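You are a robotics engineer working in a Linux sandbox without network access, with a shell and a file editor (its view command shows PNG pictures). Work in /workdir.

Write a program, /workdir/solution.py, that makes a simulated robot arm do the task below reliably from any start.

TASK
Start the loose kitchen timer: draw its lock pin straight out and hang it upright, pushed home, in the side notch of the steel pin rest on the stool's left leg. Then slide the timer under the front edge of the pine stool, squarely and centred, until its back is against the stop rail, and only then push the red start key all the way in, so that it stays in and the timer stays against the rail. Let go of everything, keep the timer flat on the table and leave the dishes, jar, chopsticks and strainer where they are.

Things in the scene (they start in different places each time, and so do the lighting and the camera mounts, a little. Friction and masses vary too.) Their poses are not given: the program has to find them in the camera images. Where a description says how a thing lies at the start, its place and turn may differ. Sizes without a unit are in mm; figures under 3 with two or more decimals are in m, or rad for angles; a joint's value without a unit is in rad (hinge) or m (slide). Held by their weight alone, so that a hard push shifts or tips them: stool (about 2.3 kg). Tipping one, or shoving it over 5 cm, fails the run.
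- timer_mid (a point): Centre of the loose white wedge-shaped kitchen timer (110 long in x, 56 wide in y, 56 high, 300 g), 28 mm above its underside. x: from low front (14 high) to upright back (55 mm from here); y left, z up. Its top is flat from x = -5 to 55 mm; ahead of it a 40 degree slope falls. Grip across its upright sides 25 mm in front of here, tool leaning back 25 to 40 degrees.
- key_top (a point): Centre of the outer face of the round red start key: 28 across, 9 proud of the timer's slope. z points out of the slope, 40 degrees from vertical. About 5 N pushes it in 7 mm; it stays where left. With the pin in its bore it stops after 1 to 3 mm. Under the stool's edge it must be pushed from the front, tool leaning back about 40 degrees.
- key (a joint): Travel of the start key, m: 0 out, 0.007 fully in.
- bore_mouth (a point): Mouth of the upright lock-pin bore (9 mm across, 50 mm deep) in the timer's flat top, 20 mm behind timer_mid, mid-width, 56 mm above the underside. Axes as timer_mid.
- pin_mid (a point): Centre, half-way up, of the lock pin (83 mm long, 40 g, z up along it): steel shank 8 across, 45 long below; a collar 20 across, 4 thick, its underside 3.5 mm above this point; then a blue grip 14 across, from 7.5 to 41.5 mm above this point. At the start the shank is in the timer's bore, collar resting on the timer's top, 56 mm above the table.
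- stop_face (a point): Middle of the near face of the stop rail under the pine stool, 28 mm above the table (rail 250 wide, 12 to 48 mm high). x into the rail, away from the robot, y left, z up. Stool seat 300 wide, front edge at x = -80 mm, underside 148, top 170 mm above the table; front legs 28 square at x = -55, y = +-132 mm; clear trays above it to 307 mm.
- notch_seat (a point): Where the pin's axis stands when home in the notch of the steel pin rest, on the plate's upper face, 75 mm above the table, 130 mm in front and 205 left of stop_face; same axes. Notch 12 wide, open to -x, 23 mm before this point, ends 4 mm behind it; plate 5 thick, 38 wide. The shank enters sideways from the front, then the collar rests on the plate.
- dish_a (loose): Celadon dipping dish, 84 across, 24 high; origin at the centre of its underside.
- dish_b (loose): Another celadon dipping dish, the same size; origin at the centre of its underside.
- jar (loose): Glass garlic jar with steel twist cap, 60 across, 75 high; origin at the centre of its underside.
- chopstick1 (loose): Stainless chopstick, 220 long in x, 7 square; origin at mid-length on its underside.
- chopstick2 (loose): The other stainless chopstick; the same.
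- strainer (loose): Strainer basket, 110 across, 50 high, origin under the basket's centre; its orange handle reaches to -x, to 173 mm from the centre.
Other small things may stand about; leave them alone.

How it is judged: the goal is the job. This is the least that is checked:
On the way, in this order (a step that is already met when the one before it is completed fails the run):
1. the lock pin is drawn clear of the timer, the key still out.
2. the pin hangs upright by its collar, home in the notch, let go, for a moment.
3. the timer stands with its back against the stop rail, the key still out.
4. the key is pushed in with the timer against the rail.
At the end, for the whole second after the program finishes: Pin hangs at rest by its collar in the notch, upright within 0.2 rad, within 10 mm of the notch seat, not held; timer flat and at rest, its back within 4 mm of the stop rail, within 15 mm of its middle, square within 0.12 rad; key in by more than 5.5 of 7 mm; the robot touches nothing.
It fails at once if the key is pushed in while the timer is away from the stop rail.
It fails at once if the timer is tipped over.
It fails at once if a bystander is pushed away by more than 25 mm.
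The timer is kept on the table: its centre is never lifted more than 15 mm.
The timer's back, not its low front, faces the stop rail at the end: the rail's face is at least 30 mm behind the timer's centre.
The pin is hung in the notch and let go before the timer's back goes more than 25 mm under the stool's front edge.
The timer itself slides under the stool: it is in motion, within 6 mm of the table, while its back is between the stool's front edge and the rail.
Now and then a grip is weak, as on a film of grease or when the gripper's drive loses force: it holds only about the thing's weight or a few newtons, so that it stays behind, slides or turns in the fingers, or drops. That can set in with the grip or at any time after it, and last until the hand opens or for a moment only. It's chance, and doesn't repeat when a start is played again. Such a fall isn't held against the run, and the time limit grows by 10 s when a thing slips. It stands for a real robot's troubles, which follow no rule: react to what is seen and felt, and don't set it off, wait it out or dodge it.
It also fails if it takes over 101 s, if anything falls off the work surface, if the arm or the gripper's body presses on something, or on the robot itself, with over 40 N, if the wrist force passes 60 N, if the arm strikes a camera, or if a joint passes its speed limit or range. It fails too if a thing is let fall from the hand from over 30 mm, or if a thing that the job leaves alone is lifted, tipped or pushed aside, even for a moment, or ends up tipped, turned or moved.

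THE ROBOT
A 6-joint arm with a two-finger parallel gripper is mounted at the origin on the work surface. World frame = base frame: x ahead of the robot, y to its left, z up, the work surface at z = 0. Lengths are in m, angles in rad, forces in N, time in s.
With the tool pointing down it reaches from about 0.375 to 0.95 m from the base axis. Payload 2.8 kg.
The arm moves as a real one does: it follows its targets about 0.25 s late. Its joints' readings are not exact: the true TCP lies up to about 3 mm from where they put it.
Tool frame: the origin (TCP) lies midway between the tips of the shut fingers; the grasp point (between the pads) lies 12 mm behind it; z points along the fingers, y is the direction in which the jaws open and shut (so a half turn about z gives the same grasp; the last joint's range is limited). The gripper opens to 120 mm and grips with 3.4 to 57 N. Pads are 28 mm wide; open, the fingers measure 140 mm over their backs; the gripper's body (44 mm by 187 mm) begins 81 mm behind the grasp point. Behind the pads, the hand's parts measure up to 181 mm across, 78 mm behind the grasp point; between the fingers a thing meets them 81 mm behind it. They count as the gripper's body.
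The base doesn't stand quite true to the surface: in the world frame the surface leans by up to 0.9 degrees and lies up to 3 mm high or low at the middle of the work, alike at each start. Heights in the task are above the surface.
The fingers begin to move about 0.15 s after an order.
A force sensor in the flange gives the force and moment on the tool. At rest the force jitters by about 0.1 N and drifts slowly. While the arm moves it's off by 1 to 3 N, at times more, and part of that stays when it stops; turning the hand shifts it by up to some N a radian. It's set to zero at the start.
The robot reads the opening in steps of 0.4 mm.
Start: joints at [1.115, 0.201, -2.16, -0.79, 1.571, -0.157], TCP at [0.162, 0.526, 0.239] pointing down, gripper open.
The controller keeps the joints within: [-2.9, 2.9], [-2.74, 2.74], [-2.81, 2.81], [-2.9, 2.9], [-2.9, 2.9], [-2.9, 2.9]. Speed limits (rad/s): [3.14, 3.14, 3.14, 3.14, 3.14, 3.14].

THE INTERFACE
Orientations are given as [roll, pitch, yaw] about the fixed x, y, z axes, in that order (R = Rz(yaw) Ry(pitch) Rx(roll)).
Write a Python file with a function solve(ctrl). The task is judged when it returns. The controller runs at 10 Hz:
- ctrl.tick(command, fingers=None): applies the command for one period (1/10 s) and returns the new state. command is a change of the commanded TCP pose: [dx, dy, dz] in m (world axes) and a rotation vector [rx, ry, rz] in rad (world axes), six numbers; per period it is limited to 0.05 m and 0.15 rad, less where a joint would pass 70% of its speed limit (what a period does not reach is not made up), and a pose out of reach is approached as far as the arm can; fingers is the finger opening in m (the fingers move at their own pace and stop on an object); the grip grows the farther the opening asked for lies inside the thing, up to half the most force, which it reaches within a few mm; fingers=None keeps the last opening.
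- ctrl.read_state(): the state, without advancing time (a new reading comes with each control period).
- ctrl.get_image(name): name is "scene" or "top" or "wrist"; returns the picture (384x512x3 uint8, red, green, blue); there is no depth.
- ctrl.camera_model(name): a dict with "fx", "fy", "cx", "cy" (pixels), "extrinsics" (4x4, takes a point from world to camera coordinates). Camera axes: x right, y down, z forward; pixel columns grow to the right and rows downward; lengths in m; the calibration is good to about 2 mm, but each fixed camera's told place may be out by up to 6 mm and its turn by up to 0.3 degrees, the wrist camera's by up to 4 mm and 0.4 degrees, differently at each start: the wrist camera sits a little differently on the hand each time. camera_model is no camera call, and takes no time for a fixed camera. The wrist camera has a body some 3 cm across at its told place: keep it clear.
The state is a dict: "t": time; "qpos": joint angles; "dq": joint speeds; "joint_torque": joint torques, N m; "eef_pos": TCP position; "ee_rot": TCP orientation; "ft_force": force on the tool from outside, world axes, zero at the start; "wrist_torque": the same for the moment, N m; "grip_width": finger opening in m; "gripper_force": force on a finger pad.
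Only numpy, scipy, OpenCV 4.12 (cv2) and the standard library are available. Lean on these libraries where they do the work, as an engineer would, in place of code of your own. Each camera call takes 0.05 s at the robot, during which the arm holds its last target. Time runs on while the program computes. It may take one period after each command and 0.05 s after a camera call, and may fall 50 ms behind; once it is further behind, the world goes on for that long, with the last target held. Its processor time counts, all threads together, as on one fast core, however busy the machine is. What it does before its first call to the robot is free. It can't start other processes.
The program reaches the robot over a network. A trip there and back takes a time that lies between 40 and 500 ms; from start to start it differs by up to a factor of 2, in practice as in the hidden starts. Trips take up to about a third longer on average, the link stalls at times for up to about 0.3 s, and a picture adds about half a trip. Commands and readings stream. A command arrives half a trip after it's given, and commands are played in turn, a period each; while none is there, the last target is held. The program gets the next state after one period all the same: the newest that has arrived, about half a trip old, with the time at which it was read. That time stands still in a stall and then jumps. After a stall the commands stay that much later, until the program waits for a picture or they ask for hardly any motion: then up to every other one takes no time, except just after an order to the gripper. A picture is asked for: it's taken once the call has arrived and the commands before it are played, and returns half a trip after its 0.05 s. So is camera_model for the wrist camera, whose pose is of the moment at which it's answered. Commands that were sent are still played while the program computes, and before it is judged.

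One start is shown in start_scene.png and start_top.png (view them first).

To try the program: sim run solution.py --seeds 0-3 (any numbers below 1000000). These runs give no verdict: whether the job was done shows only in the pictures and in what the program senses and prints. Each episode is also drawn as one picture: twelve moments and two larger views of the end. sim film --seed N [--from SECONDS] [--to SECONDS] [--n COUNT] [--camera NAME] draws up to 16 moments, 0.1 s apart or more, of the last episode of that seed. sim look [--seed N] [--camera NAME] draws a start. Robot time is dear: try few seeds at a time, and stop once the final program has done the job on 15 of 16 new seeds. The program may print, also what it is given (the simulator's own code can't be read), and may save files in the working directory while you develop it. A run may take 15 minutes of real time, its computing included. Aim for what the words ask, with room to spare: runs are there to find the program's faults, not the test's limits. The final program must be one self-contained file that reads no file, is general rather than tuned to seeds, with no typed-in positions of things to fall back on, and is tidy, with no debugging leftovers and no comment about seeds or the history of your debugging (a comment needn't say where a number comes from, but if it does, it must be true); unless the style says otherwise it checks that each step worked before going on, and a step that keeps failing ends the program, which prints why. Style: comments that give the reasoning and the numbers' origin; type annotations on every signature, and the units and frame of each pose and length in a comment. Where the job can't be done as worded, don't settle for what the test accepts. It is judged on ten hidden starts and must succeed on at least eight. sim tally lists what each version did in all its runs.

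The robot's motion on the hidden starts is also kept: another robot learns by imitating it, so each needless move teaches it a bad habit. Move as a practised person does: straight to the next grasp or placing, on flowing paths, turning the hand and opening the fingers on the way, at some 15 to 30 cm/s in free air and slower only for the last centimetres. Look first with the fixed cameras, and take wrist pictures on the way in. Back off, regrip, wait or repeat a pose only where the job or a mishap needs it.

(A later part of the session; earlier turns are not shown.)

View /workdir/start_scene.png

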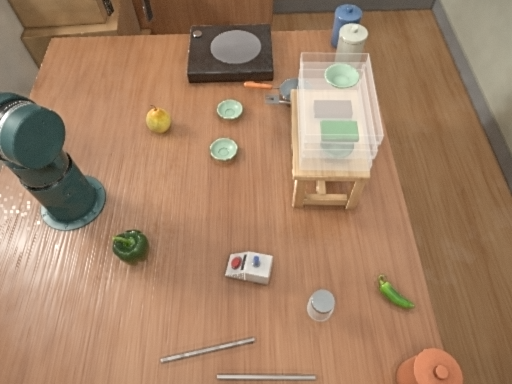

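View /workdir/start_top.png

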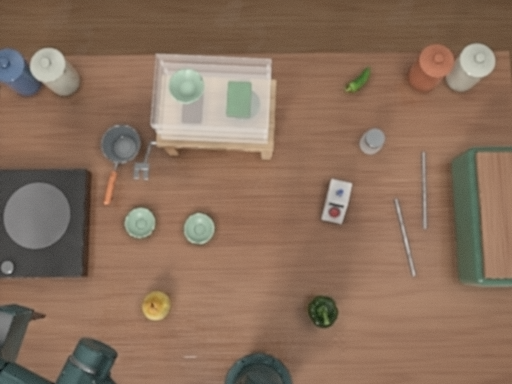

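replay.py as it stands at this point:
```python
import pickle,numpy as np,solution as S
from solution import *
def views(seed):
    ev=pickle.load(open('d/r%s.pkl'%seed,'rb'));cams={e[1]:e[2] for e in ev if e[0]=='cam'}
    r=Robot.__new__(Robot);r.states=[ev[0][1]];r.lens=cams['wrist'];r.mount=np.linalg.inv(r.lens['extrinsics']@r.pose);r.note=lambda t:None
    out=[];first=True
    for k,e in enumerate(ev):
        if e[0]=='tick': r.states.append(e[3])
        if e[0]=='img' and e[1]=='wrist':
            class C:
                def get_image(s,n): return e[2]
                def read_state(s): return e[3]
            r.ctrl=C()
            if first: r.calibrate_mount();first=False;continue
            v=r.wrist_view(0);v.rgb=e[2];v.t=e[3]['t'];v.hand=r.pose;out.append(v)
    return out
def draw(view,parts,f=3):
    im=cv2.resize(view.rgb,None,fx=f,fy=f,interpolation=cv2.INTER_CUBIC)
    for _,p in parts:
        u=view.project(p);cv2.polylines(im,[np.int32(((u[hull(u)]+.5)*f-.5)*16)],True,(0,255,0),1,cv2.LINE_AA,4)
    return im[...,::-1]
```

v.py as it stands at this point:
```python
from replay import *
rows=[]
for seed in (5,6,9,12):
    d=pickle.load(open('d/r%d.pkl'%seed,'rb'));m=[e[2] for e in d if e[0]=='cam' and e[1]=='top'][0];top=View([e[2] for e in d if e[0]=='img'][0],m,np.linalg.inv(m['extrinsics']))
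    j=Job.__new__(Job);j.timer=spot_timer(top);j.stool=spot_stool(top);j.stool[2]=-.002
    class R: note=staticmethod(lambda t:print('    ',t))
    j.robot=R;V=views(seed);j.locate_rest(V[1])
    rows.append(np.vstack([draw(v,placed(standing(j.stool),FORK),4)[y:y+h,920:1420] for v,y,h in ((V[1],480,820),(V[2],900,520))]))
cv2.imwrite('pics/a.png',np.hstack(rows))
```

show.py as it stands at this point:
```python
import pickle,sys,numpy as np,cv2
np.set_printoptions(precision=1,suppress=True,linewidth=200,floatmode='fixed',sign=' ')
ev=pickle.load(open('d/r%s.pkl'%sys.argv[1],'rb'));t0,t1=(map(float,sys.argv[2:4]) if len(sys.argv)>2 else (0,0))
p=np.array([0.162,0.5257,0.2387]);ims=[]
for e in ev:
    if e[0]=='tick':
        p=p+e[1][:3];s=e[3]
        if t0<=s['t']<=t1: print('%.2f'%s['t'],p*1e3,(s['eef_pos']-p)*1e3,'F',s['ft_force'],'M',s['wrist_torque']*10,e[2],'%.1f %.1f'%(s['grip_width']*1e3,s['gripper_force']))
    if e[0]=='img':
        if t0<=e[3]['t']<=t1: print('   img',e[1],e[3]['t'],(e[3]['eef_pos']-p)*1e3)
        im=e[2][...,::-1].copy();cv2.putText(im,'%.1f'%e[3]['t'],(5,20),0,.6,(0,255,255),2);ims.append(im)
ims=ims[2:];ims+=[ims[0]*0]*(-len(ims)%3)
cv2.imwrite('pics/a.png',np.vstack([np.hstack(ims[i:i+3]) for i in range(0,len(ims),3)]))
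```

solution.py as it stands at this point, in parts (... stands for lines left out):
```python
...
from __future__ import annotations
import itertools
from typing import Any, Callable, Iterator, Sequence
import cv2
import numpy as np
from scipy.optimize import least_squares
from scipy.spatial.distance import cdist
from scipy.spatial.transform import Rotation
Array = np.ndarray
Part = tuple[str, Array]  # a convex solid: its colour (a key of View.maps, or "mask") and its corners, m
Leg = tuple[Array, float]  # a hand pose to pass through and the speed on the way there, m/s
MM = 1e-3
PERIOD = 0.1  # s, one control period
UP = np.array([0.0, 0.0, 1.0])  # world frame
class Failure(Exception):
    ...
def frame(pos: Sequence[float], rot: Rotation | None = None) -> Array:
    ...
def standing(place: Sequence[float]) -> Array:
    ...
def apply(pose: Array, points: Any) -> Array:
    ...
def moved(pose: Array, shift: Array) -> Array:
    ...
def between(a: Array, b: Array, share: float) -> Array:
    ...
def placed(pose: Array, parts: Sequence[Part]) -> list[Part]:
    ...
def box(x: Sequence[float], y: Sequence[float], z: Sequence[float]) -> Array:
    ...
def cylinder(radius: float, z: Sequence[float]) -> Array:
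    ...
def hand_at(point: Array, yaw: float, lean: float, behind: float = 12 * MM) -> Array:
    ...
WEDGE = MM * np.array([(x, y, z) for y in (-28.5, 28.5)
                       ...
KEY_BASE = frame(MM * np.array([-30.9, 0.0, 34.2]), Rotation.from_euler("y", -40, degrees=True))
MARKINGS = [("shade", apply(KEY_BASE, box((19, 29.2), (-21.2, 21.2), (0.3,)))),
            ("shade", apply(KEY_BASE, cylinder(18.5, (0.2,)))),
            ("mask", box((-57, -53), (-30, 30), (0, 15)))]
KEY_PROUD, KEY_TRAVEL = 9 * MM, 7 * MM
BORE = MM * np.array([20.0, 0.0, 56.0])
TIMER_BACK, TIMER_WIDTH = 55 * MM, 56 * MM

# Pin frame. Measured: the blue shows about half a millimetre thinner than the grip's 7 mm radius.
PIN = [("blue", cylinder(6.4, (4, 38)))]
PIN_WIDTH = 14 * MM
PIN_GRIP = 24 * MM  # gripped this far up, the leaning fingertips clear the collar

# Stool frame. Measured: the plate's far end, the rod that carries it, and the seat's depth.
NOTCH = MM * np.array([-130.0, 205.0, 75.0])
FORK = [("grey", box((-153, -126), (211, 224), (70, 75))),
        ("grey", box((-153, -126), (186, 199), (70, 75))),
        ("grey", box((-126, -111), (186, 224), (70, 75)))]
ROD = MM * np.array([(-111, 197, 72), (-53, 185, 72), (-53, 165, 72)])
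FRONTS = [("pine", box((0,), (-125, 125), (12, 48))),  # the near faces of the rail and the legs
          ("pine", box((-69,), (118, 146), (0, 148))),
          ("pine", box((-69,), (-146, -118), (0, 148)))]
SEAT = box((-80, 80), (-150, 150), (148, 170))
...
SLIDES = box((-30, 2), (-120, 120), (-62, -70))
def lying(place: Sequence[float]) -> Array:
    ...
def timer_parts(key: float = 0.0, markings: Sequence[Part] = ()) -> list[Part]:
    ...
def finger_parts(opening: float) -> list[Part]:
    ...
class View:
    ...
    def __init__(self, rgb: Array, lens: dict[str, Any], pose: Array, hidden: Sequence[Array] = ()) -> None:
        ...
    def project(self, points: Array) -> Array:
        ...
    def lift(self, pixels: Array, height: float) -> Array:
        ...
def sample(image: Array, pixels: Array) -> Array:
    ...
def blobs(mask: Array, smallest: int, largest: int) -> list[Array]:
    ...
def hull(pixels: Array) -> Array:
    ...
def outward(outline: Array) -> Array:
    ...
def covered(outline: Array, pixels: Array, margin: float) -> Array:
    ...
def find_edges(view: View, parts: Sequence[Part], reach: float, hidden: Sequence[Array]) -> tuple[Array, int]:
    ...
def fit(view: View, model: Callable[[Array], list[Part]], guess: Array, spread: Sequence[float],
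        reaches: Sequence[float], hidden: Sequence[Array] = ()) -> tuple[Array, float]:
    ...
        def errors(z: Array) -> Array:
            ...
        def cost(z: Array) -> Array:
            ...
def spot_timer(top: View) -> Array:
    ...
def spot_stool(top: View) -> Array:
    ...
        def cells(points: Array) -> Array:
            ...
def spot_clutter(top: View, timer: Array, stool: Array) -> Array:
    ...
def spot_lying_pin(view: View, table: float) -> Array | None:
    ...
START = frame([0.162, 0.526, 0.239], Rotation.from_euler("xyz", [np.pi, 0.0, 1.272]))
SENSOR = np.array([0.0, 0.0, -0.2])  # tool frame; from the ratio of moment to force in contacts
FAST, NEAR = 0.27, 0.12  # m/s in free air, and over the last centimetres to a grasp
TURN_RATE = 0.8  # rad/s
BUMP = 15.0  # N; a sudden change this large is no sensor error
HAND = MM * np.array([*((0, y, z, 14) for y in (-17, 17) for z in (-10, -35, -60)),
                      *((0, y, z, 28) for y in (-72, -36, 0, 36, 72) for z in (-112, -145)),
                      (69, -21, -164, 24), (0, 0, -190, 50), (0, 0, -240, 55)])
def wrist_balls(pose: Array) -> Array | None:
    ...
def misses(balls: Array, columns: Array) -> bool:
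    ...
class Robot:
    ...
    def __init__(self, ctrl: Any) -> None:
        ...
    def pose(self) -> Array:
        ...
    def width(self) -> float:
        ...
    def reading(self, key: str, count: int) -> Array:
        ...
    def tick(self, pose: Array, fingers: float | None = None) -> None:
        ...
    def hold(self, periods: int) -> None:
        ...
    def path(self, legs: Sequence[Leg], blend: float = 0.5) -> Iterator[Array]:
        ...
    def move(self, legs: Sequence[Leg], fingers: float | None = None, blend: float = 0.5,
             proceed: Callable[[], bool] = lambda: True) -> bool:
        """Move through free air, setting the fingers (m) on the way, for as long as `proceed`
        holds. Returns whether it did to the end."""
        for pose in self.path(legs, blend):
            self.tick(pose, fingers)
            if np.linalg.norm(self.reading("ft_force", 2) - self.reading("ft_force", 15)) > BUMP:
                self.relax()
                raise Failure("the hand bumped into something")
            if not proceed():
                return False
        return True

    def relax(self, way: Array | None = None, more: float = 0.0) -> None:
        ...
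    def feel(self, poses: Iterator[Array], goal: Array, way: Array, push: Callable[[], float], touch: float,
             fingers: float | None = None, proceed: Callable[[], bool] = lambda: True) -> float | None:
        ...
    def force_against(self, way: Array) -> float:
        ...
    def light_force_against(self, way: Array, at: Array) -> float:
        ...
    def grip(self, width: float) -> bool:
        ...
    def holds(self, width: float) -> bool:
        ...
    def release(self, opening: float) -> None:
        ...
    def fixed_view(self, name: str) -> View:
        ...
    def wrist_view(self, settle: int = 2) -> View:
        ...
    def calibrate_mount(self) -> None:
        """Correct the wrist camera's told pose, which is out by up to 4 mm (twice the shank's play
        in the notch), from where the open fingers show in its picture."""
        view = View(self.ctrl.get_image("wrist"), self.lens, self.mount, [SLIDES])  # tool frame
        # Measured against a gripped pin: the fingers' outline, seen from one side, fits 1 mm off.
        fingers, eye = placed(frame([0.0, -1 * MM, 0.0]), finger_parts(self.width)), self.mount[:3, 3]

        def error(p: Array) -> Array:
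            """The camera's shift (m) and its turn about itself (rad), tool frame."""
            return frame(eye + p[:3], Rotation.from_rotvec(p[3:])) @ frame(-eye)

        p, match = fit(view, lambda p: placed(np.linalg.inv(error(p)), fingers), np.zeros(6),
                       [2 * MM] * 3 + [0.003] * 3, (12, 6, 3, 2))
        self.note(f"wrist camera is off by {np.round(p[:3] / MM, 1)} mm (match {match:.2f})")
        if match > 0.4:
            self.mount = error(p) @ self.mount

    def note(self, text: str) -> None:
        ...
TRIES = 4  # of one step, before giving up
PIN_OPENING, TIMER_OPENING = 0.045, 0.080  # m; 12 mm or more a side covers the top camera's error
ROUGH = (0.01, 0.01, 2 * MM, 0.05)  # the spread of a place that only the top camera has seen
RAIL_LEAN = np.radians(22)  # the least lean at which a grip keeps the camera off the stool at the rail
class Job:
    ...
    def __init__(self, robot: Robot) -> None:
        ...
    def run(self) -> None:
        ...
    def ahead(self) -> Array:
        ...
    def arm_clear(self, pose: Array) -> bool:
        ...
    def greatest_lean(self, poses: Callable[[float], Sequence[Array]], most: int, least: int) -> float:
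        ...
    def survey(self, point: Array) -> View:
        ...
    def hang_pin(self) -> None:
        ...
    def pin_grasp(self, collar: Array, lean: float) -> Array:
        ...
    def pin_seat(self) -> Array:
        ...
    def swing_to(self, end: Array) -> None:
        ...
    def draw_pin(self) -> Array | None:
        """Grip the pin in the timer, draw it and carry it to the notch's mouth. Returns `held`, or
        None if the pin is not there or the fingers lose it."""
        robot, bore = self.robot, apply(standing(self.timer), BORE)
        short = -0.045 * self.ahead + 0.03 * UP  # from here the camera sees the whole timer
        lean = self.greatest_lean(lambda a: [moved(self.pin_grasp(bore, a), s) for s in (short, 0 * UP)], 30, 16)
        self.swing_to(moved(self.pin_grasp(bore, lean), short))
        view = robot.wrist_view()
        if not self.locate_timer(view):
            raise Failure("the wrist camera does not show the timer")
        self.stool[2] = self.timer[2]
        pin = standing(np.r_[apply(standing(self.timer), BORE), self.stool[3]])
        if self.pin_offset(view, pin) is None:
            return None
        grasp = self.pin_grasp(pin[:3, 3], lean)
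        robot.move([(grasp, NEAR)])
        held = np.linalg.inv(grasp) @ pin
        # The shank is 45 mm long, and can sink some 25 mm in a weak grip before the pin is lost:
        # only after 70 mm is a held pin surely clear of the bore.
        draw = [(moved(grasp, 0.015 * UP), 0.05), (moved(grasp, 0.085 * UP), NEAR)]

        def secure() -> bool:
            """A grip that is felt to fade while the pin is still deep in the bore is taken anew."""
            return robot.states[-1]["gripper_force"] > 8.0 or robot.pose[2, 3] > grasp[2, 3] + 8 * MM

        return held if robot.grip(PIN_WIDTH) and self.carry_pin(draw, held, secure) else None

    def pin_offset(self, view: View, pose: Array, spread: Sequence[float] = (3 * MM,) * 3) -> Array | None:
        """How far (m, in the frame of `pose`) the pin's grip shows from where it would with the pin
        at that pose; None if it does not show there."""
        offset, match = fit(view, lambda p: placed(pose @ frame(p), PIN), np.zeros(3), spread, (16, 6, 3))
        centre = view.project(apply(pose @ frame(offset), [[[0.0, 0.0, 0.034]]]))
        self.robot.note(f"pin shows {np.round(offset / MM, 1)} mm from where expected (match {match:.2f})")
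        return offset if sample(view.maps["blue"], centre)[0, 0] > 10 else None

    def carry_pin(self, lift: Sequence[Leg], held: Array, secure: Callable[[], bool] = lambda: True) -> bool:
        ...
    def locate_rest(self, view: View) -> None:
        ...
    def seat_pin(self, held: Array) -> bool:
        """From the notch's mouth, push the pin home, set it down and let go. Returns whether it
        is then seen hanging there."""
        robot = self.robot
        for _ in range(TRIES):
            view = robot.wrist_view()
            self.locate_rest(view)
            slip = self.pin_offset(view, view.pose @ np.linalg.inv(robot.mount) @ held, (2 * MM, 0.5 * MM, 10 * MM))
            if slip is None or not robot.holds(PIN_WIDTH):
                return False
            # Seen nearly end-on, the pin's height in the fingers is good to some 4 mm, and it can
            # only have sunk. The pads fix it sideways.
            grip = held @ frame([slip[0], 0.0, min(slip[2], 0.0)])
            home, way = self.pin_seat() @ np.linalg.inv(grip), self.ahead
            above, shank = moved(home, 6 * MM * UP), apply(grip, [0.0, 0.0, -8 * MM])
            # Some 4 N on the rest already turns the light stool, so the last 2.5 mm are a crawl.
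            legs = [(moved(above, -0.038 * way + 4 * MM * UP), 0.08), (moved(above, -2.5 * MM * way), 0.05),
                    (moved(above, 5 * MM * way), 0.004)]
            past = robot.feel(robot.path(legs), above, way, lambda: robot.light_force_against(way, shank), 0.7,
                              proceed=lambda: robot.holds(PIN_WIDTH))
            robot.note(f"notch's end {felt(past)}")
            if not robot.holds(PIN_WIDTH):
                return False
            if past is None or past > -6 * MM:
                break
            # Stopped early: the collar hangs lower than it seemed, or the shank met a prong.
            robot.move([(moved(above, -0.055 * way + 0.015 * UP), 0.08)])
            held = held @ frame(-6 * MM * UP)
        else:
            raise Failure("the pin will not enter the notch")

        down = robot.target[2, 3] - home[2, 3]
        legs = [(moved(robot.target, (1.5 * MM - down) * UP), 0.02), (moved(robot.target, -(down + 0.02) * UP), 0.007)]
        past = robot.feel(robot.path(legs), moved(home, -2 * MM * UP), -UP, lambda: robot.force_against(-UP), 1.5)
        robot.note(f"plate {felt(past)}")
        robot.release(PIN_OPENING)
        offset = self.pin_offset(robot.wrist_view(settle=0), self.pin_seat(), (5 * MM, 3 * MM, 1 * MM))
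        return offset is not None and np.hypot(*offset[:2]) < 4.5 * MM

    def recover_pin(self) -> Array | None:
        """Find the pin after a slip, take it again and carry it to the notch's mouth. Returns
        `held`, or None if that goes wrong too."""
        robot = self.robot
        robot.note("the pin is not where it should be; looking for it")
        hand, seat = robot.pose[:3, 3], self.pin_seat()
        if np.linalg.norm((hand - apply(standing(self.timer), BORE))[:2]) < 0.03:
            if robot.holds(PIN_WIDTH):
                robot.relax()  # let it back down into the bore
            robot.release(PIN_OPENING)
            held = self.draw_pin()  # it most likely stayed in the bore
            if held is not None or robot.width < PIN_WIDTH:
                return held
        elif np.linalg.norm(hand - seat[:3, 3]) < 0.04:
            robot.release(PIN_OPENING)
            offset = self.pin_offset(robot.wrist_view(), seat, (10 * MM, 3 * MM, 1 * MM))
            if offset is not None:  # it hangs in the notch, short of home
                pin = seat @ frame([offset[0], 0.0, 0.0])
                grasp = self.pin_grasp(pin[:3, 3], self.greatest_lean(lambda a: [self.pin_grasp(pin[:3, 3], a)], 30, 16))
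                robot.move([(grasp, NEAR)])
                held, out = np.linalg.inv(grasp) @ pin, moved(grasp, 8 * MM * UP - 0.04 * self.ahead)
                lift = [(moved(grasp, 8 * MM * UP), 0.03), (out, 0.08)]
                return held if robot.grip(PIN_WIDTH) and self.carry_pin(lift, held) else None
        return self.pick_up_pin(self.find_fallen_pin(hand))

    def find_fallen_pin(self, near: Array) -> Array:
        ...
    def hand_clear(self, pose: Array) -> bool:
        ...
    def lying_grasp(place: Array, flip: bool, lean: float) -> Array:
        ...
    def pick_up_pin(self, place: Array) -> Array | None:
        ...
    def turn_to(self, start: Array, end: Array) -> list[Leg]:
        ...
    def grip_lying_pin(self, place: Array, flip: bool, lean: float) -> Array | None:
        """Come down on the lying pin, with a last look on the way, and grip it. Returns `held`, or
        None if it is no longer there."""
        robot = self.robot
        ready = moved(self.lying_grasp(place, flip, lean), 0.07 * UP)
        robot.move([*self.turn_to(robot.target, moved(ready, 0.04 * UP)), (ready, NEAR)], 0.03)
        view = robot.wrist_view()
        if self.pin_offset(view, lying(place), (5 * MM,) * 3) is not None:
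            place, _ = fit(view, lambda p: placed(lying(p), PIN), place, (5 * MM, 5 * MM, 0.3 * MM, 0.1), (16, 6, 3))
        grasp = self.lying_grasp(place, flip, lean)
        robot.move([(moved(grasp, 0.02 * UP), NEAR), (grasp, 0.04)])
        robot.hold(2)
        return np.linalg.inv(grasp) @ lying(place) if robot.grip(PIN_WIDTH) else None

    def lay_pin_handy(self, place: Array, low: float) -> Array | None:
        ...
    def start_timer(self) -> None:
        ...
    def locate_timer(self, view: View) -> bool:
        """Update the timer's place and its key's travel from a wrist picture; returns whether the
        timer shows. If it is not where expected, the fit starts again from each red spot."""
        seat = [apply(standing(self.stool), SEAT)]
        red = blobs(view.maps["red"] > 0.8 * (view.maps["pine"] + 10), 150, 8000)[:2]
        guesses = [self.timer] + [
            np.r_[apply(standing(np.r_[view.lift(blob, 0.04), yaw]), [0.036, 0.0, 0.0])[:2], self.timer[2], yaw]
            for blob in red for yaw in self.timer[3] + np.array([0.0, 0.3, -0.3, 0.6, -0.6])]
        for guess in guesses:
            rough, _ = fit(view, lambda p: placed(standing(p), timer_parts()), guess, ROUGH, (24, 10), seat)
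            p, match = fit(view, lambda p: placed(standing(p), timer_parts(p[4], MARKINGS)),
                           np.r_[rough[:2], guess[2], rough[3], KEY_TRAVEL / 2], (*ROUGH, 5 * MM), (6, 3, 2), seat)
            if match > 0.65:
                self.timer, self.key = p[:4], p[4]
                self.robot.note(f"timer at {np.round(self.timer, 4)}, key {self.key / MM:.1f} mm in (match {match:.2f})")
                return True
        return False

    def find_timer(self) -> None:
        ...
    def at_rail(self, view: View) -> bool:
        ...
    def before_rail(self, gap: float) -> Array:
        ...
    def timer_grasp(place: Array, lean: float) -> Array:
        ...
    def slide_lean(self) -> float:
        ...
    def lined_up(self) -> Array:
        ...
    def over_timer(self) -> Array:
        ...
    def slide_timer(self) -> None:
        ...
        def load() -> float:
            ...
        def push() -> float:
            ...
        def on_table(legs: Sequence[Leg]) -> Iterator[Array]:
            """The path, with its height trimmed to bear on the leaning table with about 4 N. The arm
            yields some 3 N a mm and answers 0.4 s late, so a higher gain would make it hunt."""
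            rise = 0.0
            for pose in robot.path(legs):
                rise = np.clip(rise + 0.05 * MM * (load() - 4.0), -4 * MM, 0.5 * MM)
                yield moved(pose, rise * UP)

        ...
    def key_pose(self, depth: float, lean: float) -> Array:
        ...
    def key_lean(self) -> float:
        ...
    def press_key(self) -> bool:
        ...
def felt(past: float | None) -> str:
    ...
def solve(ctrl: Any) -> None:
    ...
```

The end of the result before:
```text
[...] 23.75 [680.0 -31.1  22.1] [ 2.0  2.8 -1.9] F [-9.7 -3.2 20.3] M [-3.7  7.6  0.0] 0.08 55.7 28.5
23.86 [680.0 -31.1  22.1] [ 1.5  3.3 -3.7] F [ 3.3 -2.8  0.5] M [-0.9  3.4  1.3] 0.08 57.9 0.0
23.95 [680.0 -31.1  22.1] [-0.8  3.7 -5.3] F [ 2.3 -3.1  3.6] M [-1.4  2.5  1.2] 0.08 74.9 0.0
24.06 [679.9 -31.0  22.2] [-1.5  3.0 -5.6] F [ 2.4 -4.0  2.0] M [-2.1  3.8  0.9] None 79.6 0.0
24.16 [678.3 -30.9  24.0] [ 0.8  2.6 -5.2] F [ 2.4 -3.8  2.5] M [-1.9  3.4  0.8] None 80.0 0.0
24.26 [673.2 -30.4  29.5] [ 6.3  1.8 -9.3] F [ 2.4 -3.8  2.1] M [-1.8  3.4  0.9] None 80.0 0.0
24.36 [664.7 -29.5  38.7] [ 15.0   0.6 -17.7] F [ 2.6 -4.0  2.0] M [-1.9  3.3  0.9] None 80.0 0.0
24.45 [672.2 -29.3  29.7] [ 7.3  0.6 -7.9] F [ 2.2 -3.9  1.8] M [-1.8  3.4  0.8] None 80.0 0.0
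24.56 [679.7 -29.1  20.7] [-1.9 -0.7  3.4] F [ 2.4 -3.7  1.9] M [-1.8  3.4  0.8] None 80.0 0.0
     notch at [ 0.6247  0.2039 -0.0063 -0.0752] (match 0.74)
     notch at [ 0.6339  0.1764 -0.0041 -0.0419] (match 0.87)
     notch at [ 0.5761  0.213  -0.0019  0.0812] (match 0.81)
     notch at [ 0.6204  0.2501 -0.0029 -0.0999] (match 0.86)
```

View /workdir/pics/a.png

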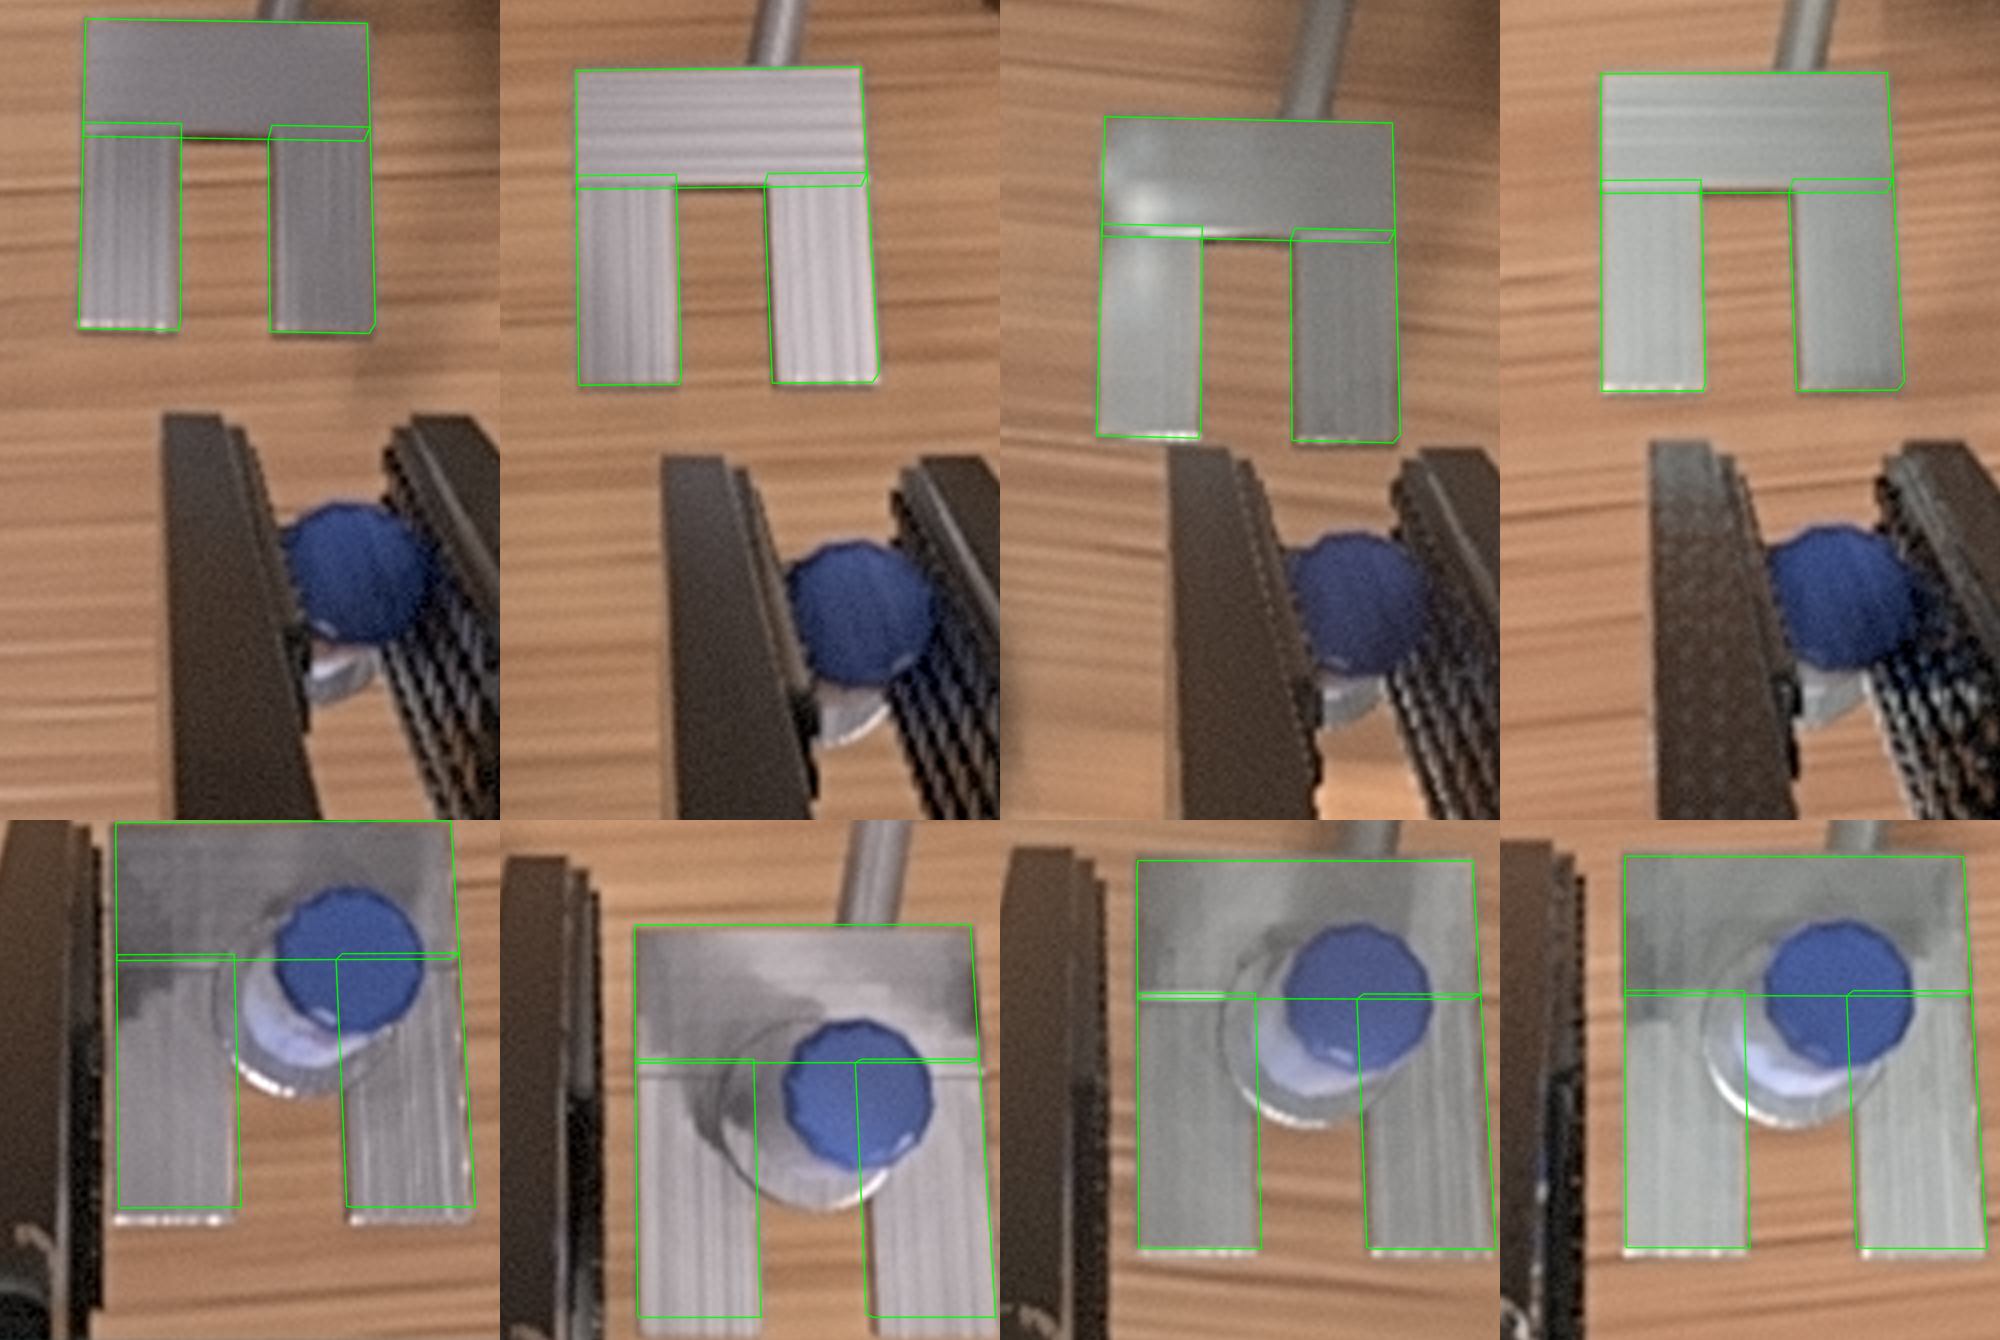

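```bash
cd /workdir; cat > v.py <<'E'
from replay import *
import solution as S
np.set_printoptions(precision=1,suppress=True,linewidth=200,floatmode='fixed',sign=' ')
ks={1:6,2:5.3,3:5.0,4:4.2,10:5.0,5:2.5,7:4.6,8:5.0,9:4.6,12:5.4}
for seed in (1,2,3,4,5,6,7,8,9,10,11,12):
    ev=pickle.load(open('d/r%s.pkl'%seed,'rb'));cams={e[1]:e[2] for e in ev if e[0]=='cam'};st=ev[0][1]
    mount=np.linalg.inv(cams['wrist']['extrinsics']@frame(st['eef_pos'],Rotation.from_euler('xyz',st['ee_rot'])));im=[e[2] for e in ev if e[0]=='img'][1]
    fingers,eye=placed(frame([0,-MM,0]),finger_parts(.1202)),mount[:3,3]
    error=lambda p:frame(eye+p[:3],Rotation.from_rotvec(p[3:]))@frame(-eye)
    print('%2d'%seed,ks.get(seed,'   '),end=' ')
    for hid,re in (([SLIDES],(12,6,3,2)),([SLIDES],(12,6,4,3,2,2)),([SLIDES,box((-20,-9),(-90,90),(0,-50))],(12,6,3,2))):
        p,m=fit(View(im,cams['wrist'],mount,hid),lambda p:placed(np.linalg.inv(error(p)),fingers),np.zeros(6),[2*MM]*3+[.003]*3,re,)
        print(p[:3]*1e3,'%.2f'%m,end=' ')
    V=views(seed);v=[v for v in V if v.hand[1,3]>.1][0]
    lean=np.arcsin(np.hypot(*v.hand[:2,2]));held=np.linalg.inv(hand_at(PIN_GRIP*UP,0,lean));hand=v.pose@np.linalg.inv(mount)
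    E=v.pose; 
    class R: pass
    r=Robot.__new__(Robot);r.states=[st];r.lens=cams['wrist'];r.mount=mount;r.note=lambda t:None
    class C:
        def get_image(s,n): return im
    r.ctrl=C();r.calibrate_mount();hand=v.pose@np.linalg.inv(r.mount)
    for parts in (PIN,[('blue',cylinder(6.6,(38,)))]):
        o,m=fit(v,lambda p:placed(hand@held@frame(p),parts),np.zeros(3),(2*MM,.5*MM,10*MM),(16,6,3));print('|',o*1e3,'%.2f'%m,end=' ')
    print()
E
python3 v.py
```

```text
 1 6 [ 1.4  1.8  0.7] 0.68 [ 1.4  1.8  0.7] 0.67 [ 1.1  1.7  0.7] 0.66 | [ 0.6  0.2 -0.5] 0.35 | [ 1.3  0.1 -4.2] 0.75 
 2 5.3 [ 2.5 -1.4  0.1] 0.67 [ 2.5 -1.4  0.2] 0.65 [ 2.9 -1.8 -0.3] 0.69 | [ 1.1  0.1 -3.5] 0.35 | [ 0.6  0.2 -2.4] 0.65 
 3 5.0 [-0.4 -0.8  2.6] 0.66 [-0.4 -0.8  2.2] 0.65 [ 0.1 -1.3  1.8] 0.69 | [ 1.8  0.1 -4.8] 0.45 | [ 1.7 -0.1 -5.2] 0.65 
 4 4.2 [-1.0 -0.7 -2.1] 0.64 [-1.1 -0.8 -2.2] 0.62 [-1.0 -0.8 -2.6] 0.66 | [ 1.5  0.1 -4.3] 0.50 | [ 1.3 -0.0 -4.7] 0.65 
 5 2.5 [-2.4 -0.7  1.1] 0.61 [-2.5 -0.7  1.2] 0.59 [-3.0 -1.6 -1.3] 0.68 | [-0.5 -0.0  4.0] 0.30 | [ 0.8 -0.5 -1.8] 0.70 
 6     [-0.1 -2.0  3.0] 0.70 [-0.1 -2.0  3.0] 0.70 [ 0.4 -2.2  2.9] 0.71 | [ 1.1  0.1 -4.2] 0.55 | [ 0.8  0.0 -4.5] 0.65 
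 7 4.6 [-0.4  0.1  1.2] 0.59 [-0.4  0.1  1.2] 0.60 [-0.3  0.2  1.3] 0.61 | [ 1.4  0.2 -5.0] 0.55 | [ 0.9  0.3 -3.3] 0.70 
 8 5.0 [ 0.6  0.5  1.4] 0.64 [ 0.6  0.5  1.5] 0.65 [ 0.8  0.2  1.2] 0.58 | [ 0.9  0.2 -4.1] 0.55 | [ 0.7  0.3 -3.6] 0.70 
 9 4.6 [-0.4 -2.4  0.9] 0.66 [-0.4 -2.4  0.9] 0.69 [ 0.2 -2.7  1.0] 0.73 | [ 0.5  0.1 -2.9] 0.35 | [ 0.6  0.4 -3.2] 0.60 
10 5.0 [ 1.8  1.5 -1.7] 0.64 [ 1.8  1.5 -1.7] 0.64 [ 1.9  1.6 -1.5] 0.65 | [ 0.9  0.2 -3.5] 0.55 | [ 0.7  0.1 -4.3] 0.70 
11     [ 2.6 -2.1 -0.5] 0.62 [ 2.6 -2.0 -0.3] 0.60 [ 3.1 -2.5 -0.9] 0.68 | [ 0.8  0.2 -1.9] 0.45 | [ 0.7  0.3 -2.9] 0.55 
12 5.4 [-1.5 -0.5  2.5] 0.68 [-1.5 -0.5  2.5] 0.69 [-1.4 -0.4  2.5] 0.72 | [-0.4  0.1  0.9] 0.35 | [ 0.9  0.1 -4.2] 0.65
```

```bash
cd /workdir; python3 - <<'E'
s=open('solution.py').read()
def rep(a,b,n=1):
    global s
    assert s.count(a)==n,(a,s.count(a)); s=s.replace(a,b)
rep('''        view = View(self.ctrl.get_image("wrist"), self.lens, self.mount, [SLIDES])  # tool frame
''','''        glints = box((-20, -9), (-90, 90), (0, -50))  # the pads' far edges can shine as bright as wood
        view = View(self.ctrl.get_image("wrist"), self.lens, self.mount, [SLIDES, glints])  # tool frame
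''')
rep('''PIN = [("blue", cylinder(6.4, (4, 38)))]
''','''# Close under the camera it is seen so nearly end-on that only its end is blue.
PIN = [("blue", cylinder(6.4, (4, 38)))]
PIN_END = [("blue", cylinder(6.45, (38,)))]
''')
rep('''pose: Array, spread: Sequence[float] = (3 * MM,) * 3) -> Array | None:''','''pose: Array, parts: Sequence[Part], spread: Sequence[float]) -> Array | None:''')
rep('placed(pose @ frame(p), PIN)','placed(pose @ frame(p), parts)')
rep('self.pin_offset(view, pin)','self.pin_offset(view, pin, PIN, (3 * MM,) * 3)')
rep('''            slip = self.pin_offset(view, view.pose @ np.linalg.inv(robot.mount) @ held, (2 * MM, 0.5 * MM, 10 * MM))
''','''            hand = view.pose @ np.linalg.inv(robot.mount)
            slip = self.pin_offset(view, hand @ held, PIN_END, (2 * MM, 0.5 * MM, 10 * MM))
''')
rep('self.pin_seat(), (5 * MM','self.pin_seat(), PIN_END, (5 * MM')
rep('seat, (10 * MM','seat, PIN_END, (10 * MM')
rep('lying(place), (5 * MM,) * 3)','lying(place), PIN, (5 * MM,) * 3)')
rep('is good to some 4 mm','is good to some 2 mm')
rep('''        for pose in self.path(legs, blend):
            self.tick(pose, fingers)
            if np.linalg.norm(self.reading("ft_force", 2) - self.reading("ft_force", 15)) > BUMP:
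''','''        for count, pose in enumerate(self.path(legs, blend)):
            self.tick(pose, fingers)
            if np.linalg.norm(self.reading("ft_force", 2) - self.reading("ft_force", min(count + 2, 15))) > BUMP:
''')
rep('(load() - 4.0), -4 * MM, 0.5 * MM)','(load() - 5.0), -4 * MM, 1.5 * MM)')
rep('with about 4 N. The arm','with about 5 N. The arm')
open('solution.py','w').write(s)
E
cat > inj_pin.py <<'E'

_carry=Job.carry_pin;_n=[0]
def _c(self,lift,held,secure=lambda:True):
    _n[0]+=1
    if _n[0]>1: return _carry(self,lift,held,secure)
    r=self.robot;spot=apply(standing(self.stool),[SX,SY,0.047])
    pin=frame(spot,Rotation.from_euler('z',self.stool[3]+YAW)*Rotation.from_euler('y',TILT));h=pin@np.linalg.inv(held)
    r.move([*lift,(moved(h,.1*UP),.2),(h,.08)]);r.hold(4);r.release(.05);r.hold(3);r.move([(moved(h,.08*UP),.15)],.007)
    return False
Job.carry_pin=_c
E
cat > inj.sh <<'E'
#!/bin/bash
# inj.sh file "params" seed name
(cat solution.py; echo "$2"; cat $1 wrap.py) > dev.py; sim run dev.py --seeds $3-$3 | grep -v -e '^1 run' -e printed; mv d/last.pkl d/r$4.pkl
E
chmod +x inj.sh; ./inj.sh inj_pin.py "SX,SY,YAW,TILT=-.21,.06,0.9,.3" 4 a1; python3 show.py a1
```

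View /workdir/pics/a.png

```text
seed 4: ran (55.67 s, 0.29 s of it while the program computed)
  peaks (forces smoothed over 0.04 s; joint_speed as a share of its limit): {'wrist_N': 14.3, 'joint_speed': 0.34}
      0.0 s  wrist camera is off by [-1.  -0.8 -2.5] mm (match 0.62)
      5.1 s  timer at [ 0.5353 -0.1778 -0.0018 -0.2429], key 0.1 mm in (match 0.98)
      5.1 s  pin shows [ 0.3  0.1 -1. ] mm from where expected (match 0.57)
     12.7 s  the pin is not where it should be; looking for it
     14.7 s  timer at [ 0.5348 -0.1798 -0.0018 -0.2458], key 3.5 mm in (match 1.00)
     14.7 s  pin lies at [ 0.5782  0.0717 -0.0018  0.7915]
     17.4 s  pin shows [-2.2  0.6 -1.4] mm from where expected (match 1.00)
     28.1 s  pin shows [-1.   0.9  1.7] mm from where expected (match 0.85)
     35.9 s  notch at [ 0.6562  0.1834 -0.0042 -0.1286] (match 1.00)
     35.9 s  pin shows [-0.2  0.7 -1.8] mm from where expected (match 1.00)
     38.3 s  notch's end felt at -1.0 mm
     39.8 s  plate felt at -0.4 mm
     40.6 s  pin shows [-1.  -0.5 -0. ] mm from where expected (match 1.00)
     43.5 s  timer at [ 0.5357 -0.179  -0.0018 -0.243 ], key 0.1 mm in (match 0.98)
     49.1 s  slid at a lean of 22 degrees; rail felt at -0.2 mm
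     51.1 s  timer at [ 0.7054 -0.0259 -0.0057 -0.1175], key -0.3 mm in (match 1.00)
     51.1 s  timer's back -0.2 mm from the rail, -3.4 mm off centre, 0.009 rad off square (match 0.51)
     52.9 s  key's stop felt at +4.1 mm
     54.2 s  timer at [ 0.7085 -0.0254 -0.0045 -0.1292], key 7.0 mm in (match 0.99)
     54.2 s  timer's back -0.2 mm from the rail, -1.9 mm off centre, 0.001 rad off square (match 0.61)
     54.2 s  done
seed 4 drawn, picture: /workdir/pics/film_29_4.png
```

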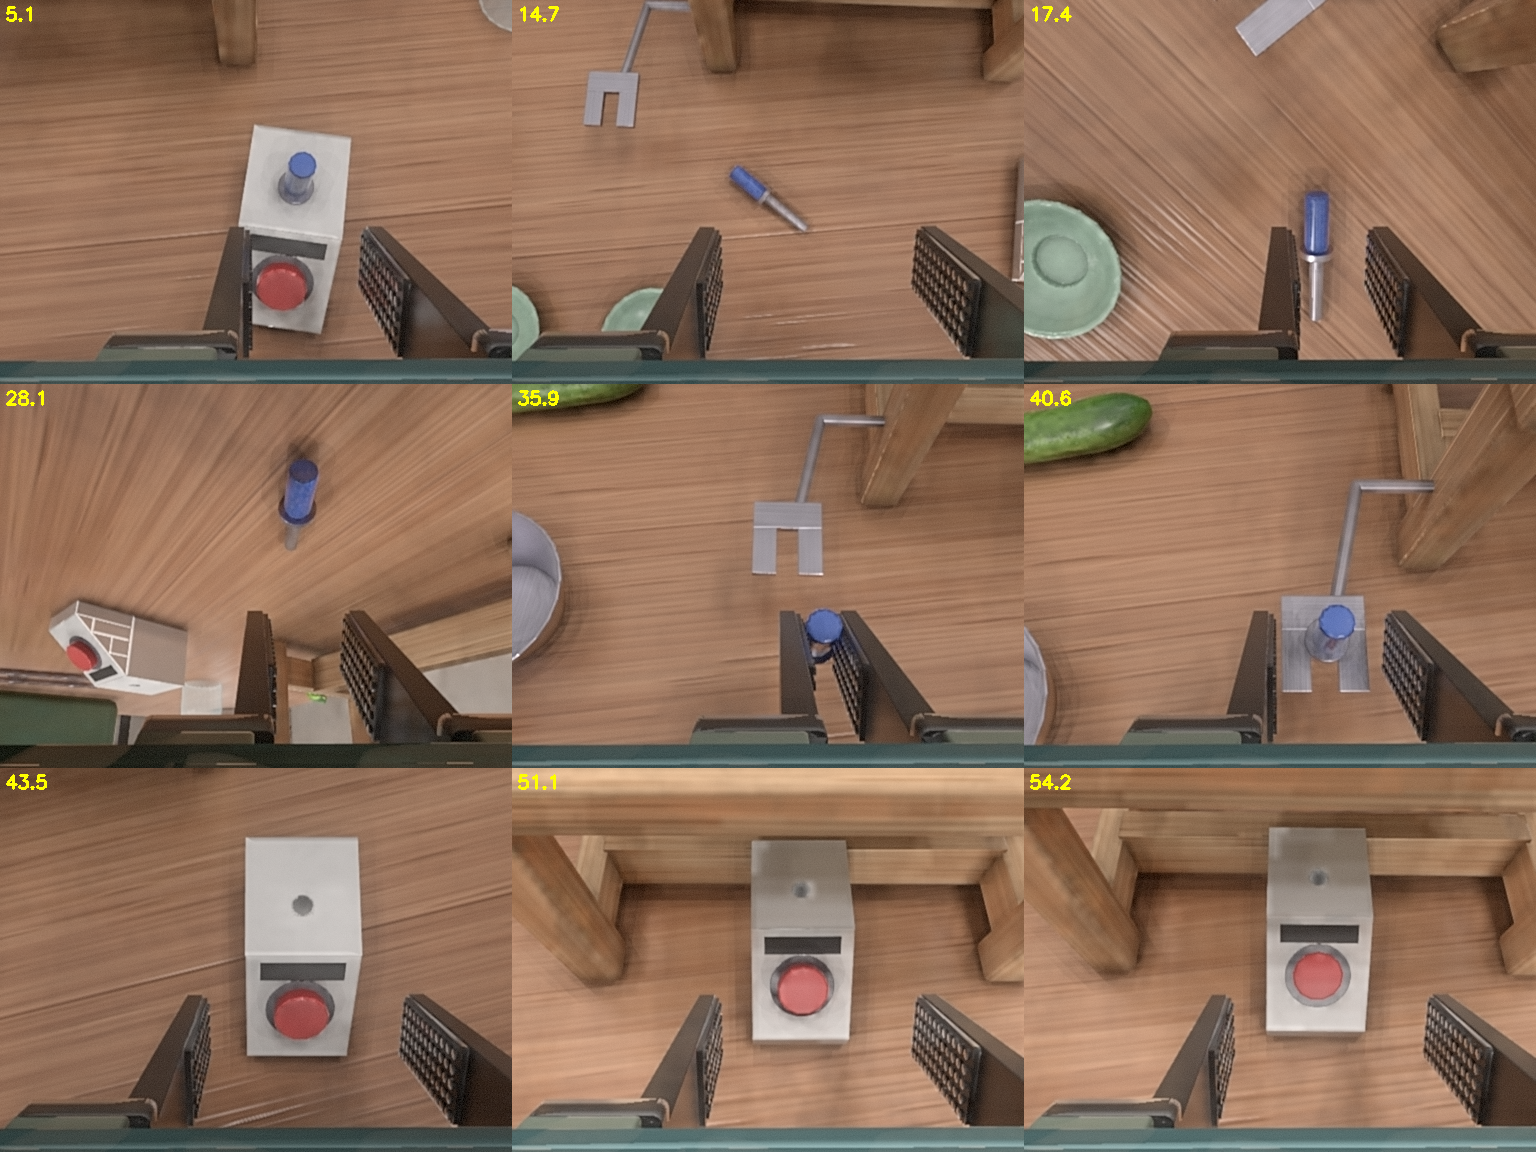

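```bash
cd /workdir; python3 - <<'E'
s=open('solution.py').read()
def rep(a,b,n=1):
    global s
    assert s.count(a)==n,(a,s.count(a)); s=s.replace(a,b)
rep('''            if match > 0.65:
                self.timer, self.key''','''            key = view.project(apply(standing(p) @ KEY_BASE, [[[0.0, 0.0, KEY_PROUD / 2]]]))
            if match > 0.65 and (np.abs(key - view.size / 2) < view.size / 2).all():  # not just a corner
                self.timer, self.key''')
open('solution.py','w').write(s)
E
cat > inj_timer.py <<'E'

_feel=Robot.feel;_n=[0]
def _f(self,poses,goal,way,push,touch,fingers=None,proceed=lambda:True):
    if touch==2.2:
        _n[0]+=1
        if _n[0]==1:
            def g(poses):
                for k,p in enumerate(poses):
                    if k==K0: self.tick(self.target,.0595)
                    if k==K1: self.tick(self.target,.049)
                    yield p
            poses=g(poses)
    return _feel(self,poses,goal,way,push,touch,fingers,proceed)
Robot.feel=_f
E
./inj.sh inj_timer.py "K0,K1=3,99" 8 b1; ./inj.sh inj_timer.py "K0,K1=17,21" 3 b2;  ./inj.sh inj_pin.py "SX,SY,YAW,TILT=-.17,-.03,-.5,-.25" 7 a2
```

```text
seed 8: ran (39.18 s, 0.22 s of it while the program computed)
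  peaks (forces smoothed over 0.04 s; joint_speed as a share of its limit): {'wrist_N': 16.55, 'joint_speed': 0.45}
      0.0 s  wrist camera is off by [1.  0.1 1.3] mm (match 0.59)
      4.7 s  timer at [ 0.4934 -0.0863 -0.0017  0.0592], key 0.2 mm in (match 0.97)
      4.7 s  pin shows [ 0.2  0.2 -0.6] mm from where expected (match 0.53)
      9.4 s  notch at [ 0.6006  0.2459 -0.0015  0.0817] (match 0.97)
      9.4 s  pin shows [ 0.8  0.5 -0.8] mm from where expected (match 0.65)
     11.9 s  notch's end felt at -0.2 mm
     13.6 s  plate felt at +1.9 mm
     14.4 s  pin shows [-1.3 -0.1 -0.7] mm from where expected (match 1.00)
     17.1 s  timer at [ 0.4935 -0.0867 -0.0017  0.0601], key -0.1 mm in (match 0.98)
     23.9 s  slid at a lean of 30 degrees; rail not felt
     25.7 s  the timer is not where it should be; looking for it
     27.1 s  timer at [ 0.5777  0.0378 -0.0025  0.1363], key 3.5 mm in (match 0.96)
     28.5 s  timer at [ 0.5799  0.0366 -0.0035  0.1366], key -0.1 mm in (match 0.96)
     32.8 s  slid at a lean of 30 degrees; rail felt at +0.1 mm
     34.7 s  timer at [ 0.6942  0.0453 -0.0043  0.0821], key -0.4 mm in (match 0.95)
     34.7 s  timer's back -0.3 mm from the rail, 2.5 mm off centre, 0.005 rad off square (match 0.69)
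     36.4 s  key's stop felt at +4.7 mm
     37.8 s  timer at [ 0.6959  0.0459 -0.004   0.0793], key 6.5 mm in (match 0.95)
     37.8 s  timer's back -0.4 mm from the rail, 2.2 mm off centre, 0.000 rad off square (match 0.72)
     37.8 s  done
seed 8 drawn, picture: /workdir/pics/film_30_8.png
seed 3: ran (36.14 s, 0.27 s of it while the program computed)
  peaks (forces smoothed over 0.04 s; joint_speed as a share of its limit): {'wrist_N': 19.06, 'joint_speed': 0.27}
      0.0 s  wrist camera is off by [ 0.1 -1.3  1.8] mm (match 0.69)
      5.0 s  timer at [ 0.5466 -0.166  -0.0015 -0.1884], key 0.1 mm in (match 0.95)
      5.0 s  pin shows [ 0.1 -0.  -0.6] mm from where expected (match 0.53)
     10.0 s  notch at [ 0.6017  0.1923 -0.0016  0.0215] (match 0.98)
     10.0 s  pin shows [ 1.   0.3 -2.6] mm from where expected (match 0.65)
     12.5 s  notch's end felt at +0.4 mm
     14.5 s  plate felt at +2.9 mm
     15.2 s  pin shows [-0.4  0.5 -0.3] mm from where expected (match 1.00)
     17.9 s  timer at [ 0.5469 -0.1669 -0.0016 -0.1885], key 0.1 mm in (match 0.99)
     24.7 s  slid at a lean of 22 degrees; rail not felt
     26.6 s  timer at [ 0.6493 -0.0115 -0.0039  0.0185], key -0.1 mm in (match 0.97)
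     29.7 s  slid at a lean of 30 degrees; rail felt at -0.8 mm
     31.6 s  timer at [ 0.6821 -0.0102 -0.0037  0.0213], key 0.0 mm in (match 0.99)
     31.6 s  timer's back 0.3 mm from the rail, -0.7 mm off centre, 0.001 rad off square (match 0.69)
     33.4 s  key's stop felt at +4.7 mm
     34.7 s  timer at [ 0.6834 -0.0101 -0.0035  0.0216], key 6.9 mm in (match 1.00)
     34.7 s  timer's back 0.1 mm from the rail, -0.9 mm off centre, -0.001 rad off square (match 0.63)
     34.7 s  done
seed 3 drawn, picture: /workdir/pics/film_31_3.png
seed 7: ran (22.88 s, 0.23 s of it while the program computed)
  peaks (forces smoothed over 0.04 s; joint_speed as a share of its limit): {'wrist_N': 32.11, 'joint_speed': 0.31}
      0.0 s  wrist camera is off by [-0.3  0.2  1.3] mm (match 0.60)
      4.7 s  timer at [ 0.4858 -0.0724 -0.002   0.3433], key 0.0 mm in (match 0.97)
      4.7 s  pin shows [ 0.3  0.3 -0.8] mm from where expected (match 0.85)
     11.8 s  the pin is not where it should be; looking for it
     13.6 s  timer at [ 0.4848 -0.0733 -0.0051  0.3445], key 3.5 mm in (match 0.88)
     13.6 s  pin lies at [ 0.5414  0.0201 -0.0051  2.5986]
     18.4 s  pin shows [-4.8  2.  -1.2] mm from where expected (match 0.95)
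    Giving up: the hand bumped into something.
seed 7 drawn, picture: /workdir/pics/film_32_7.png
```

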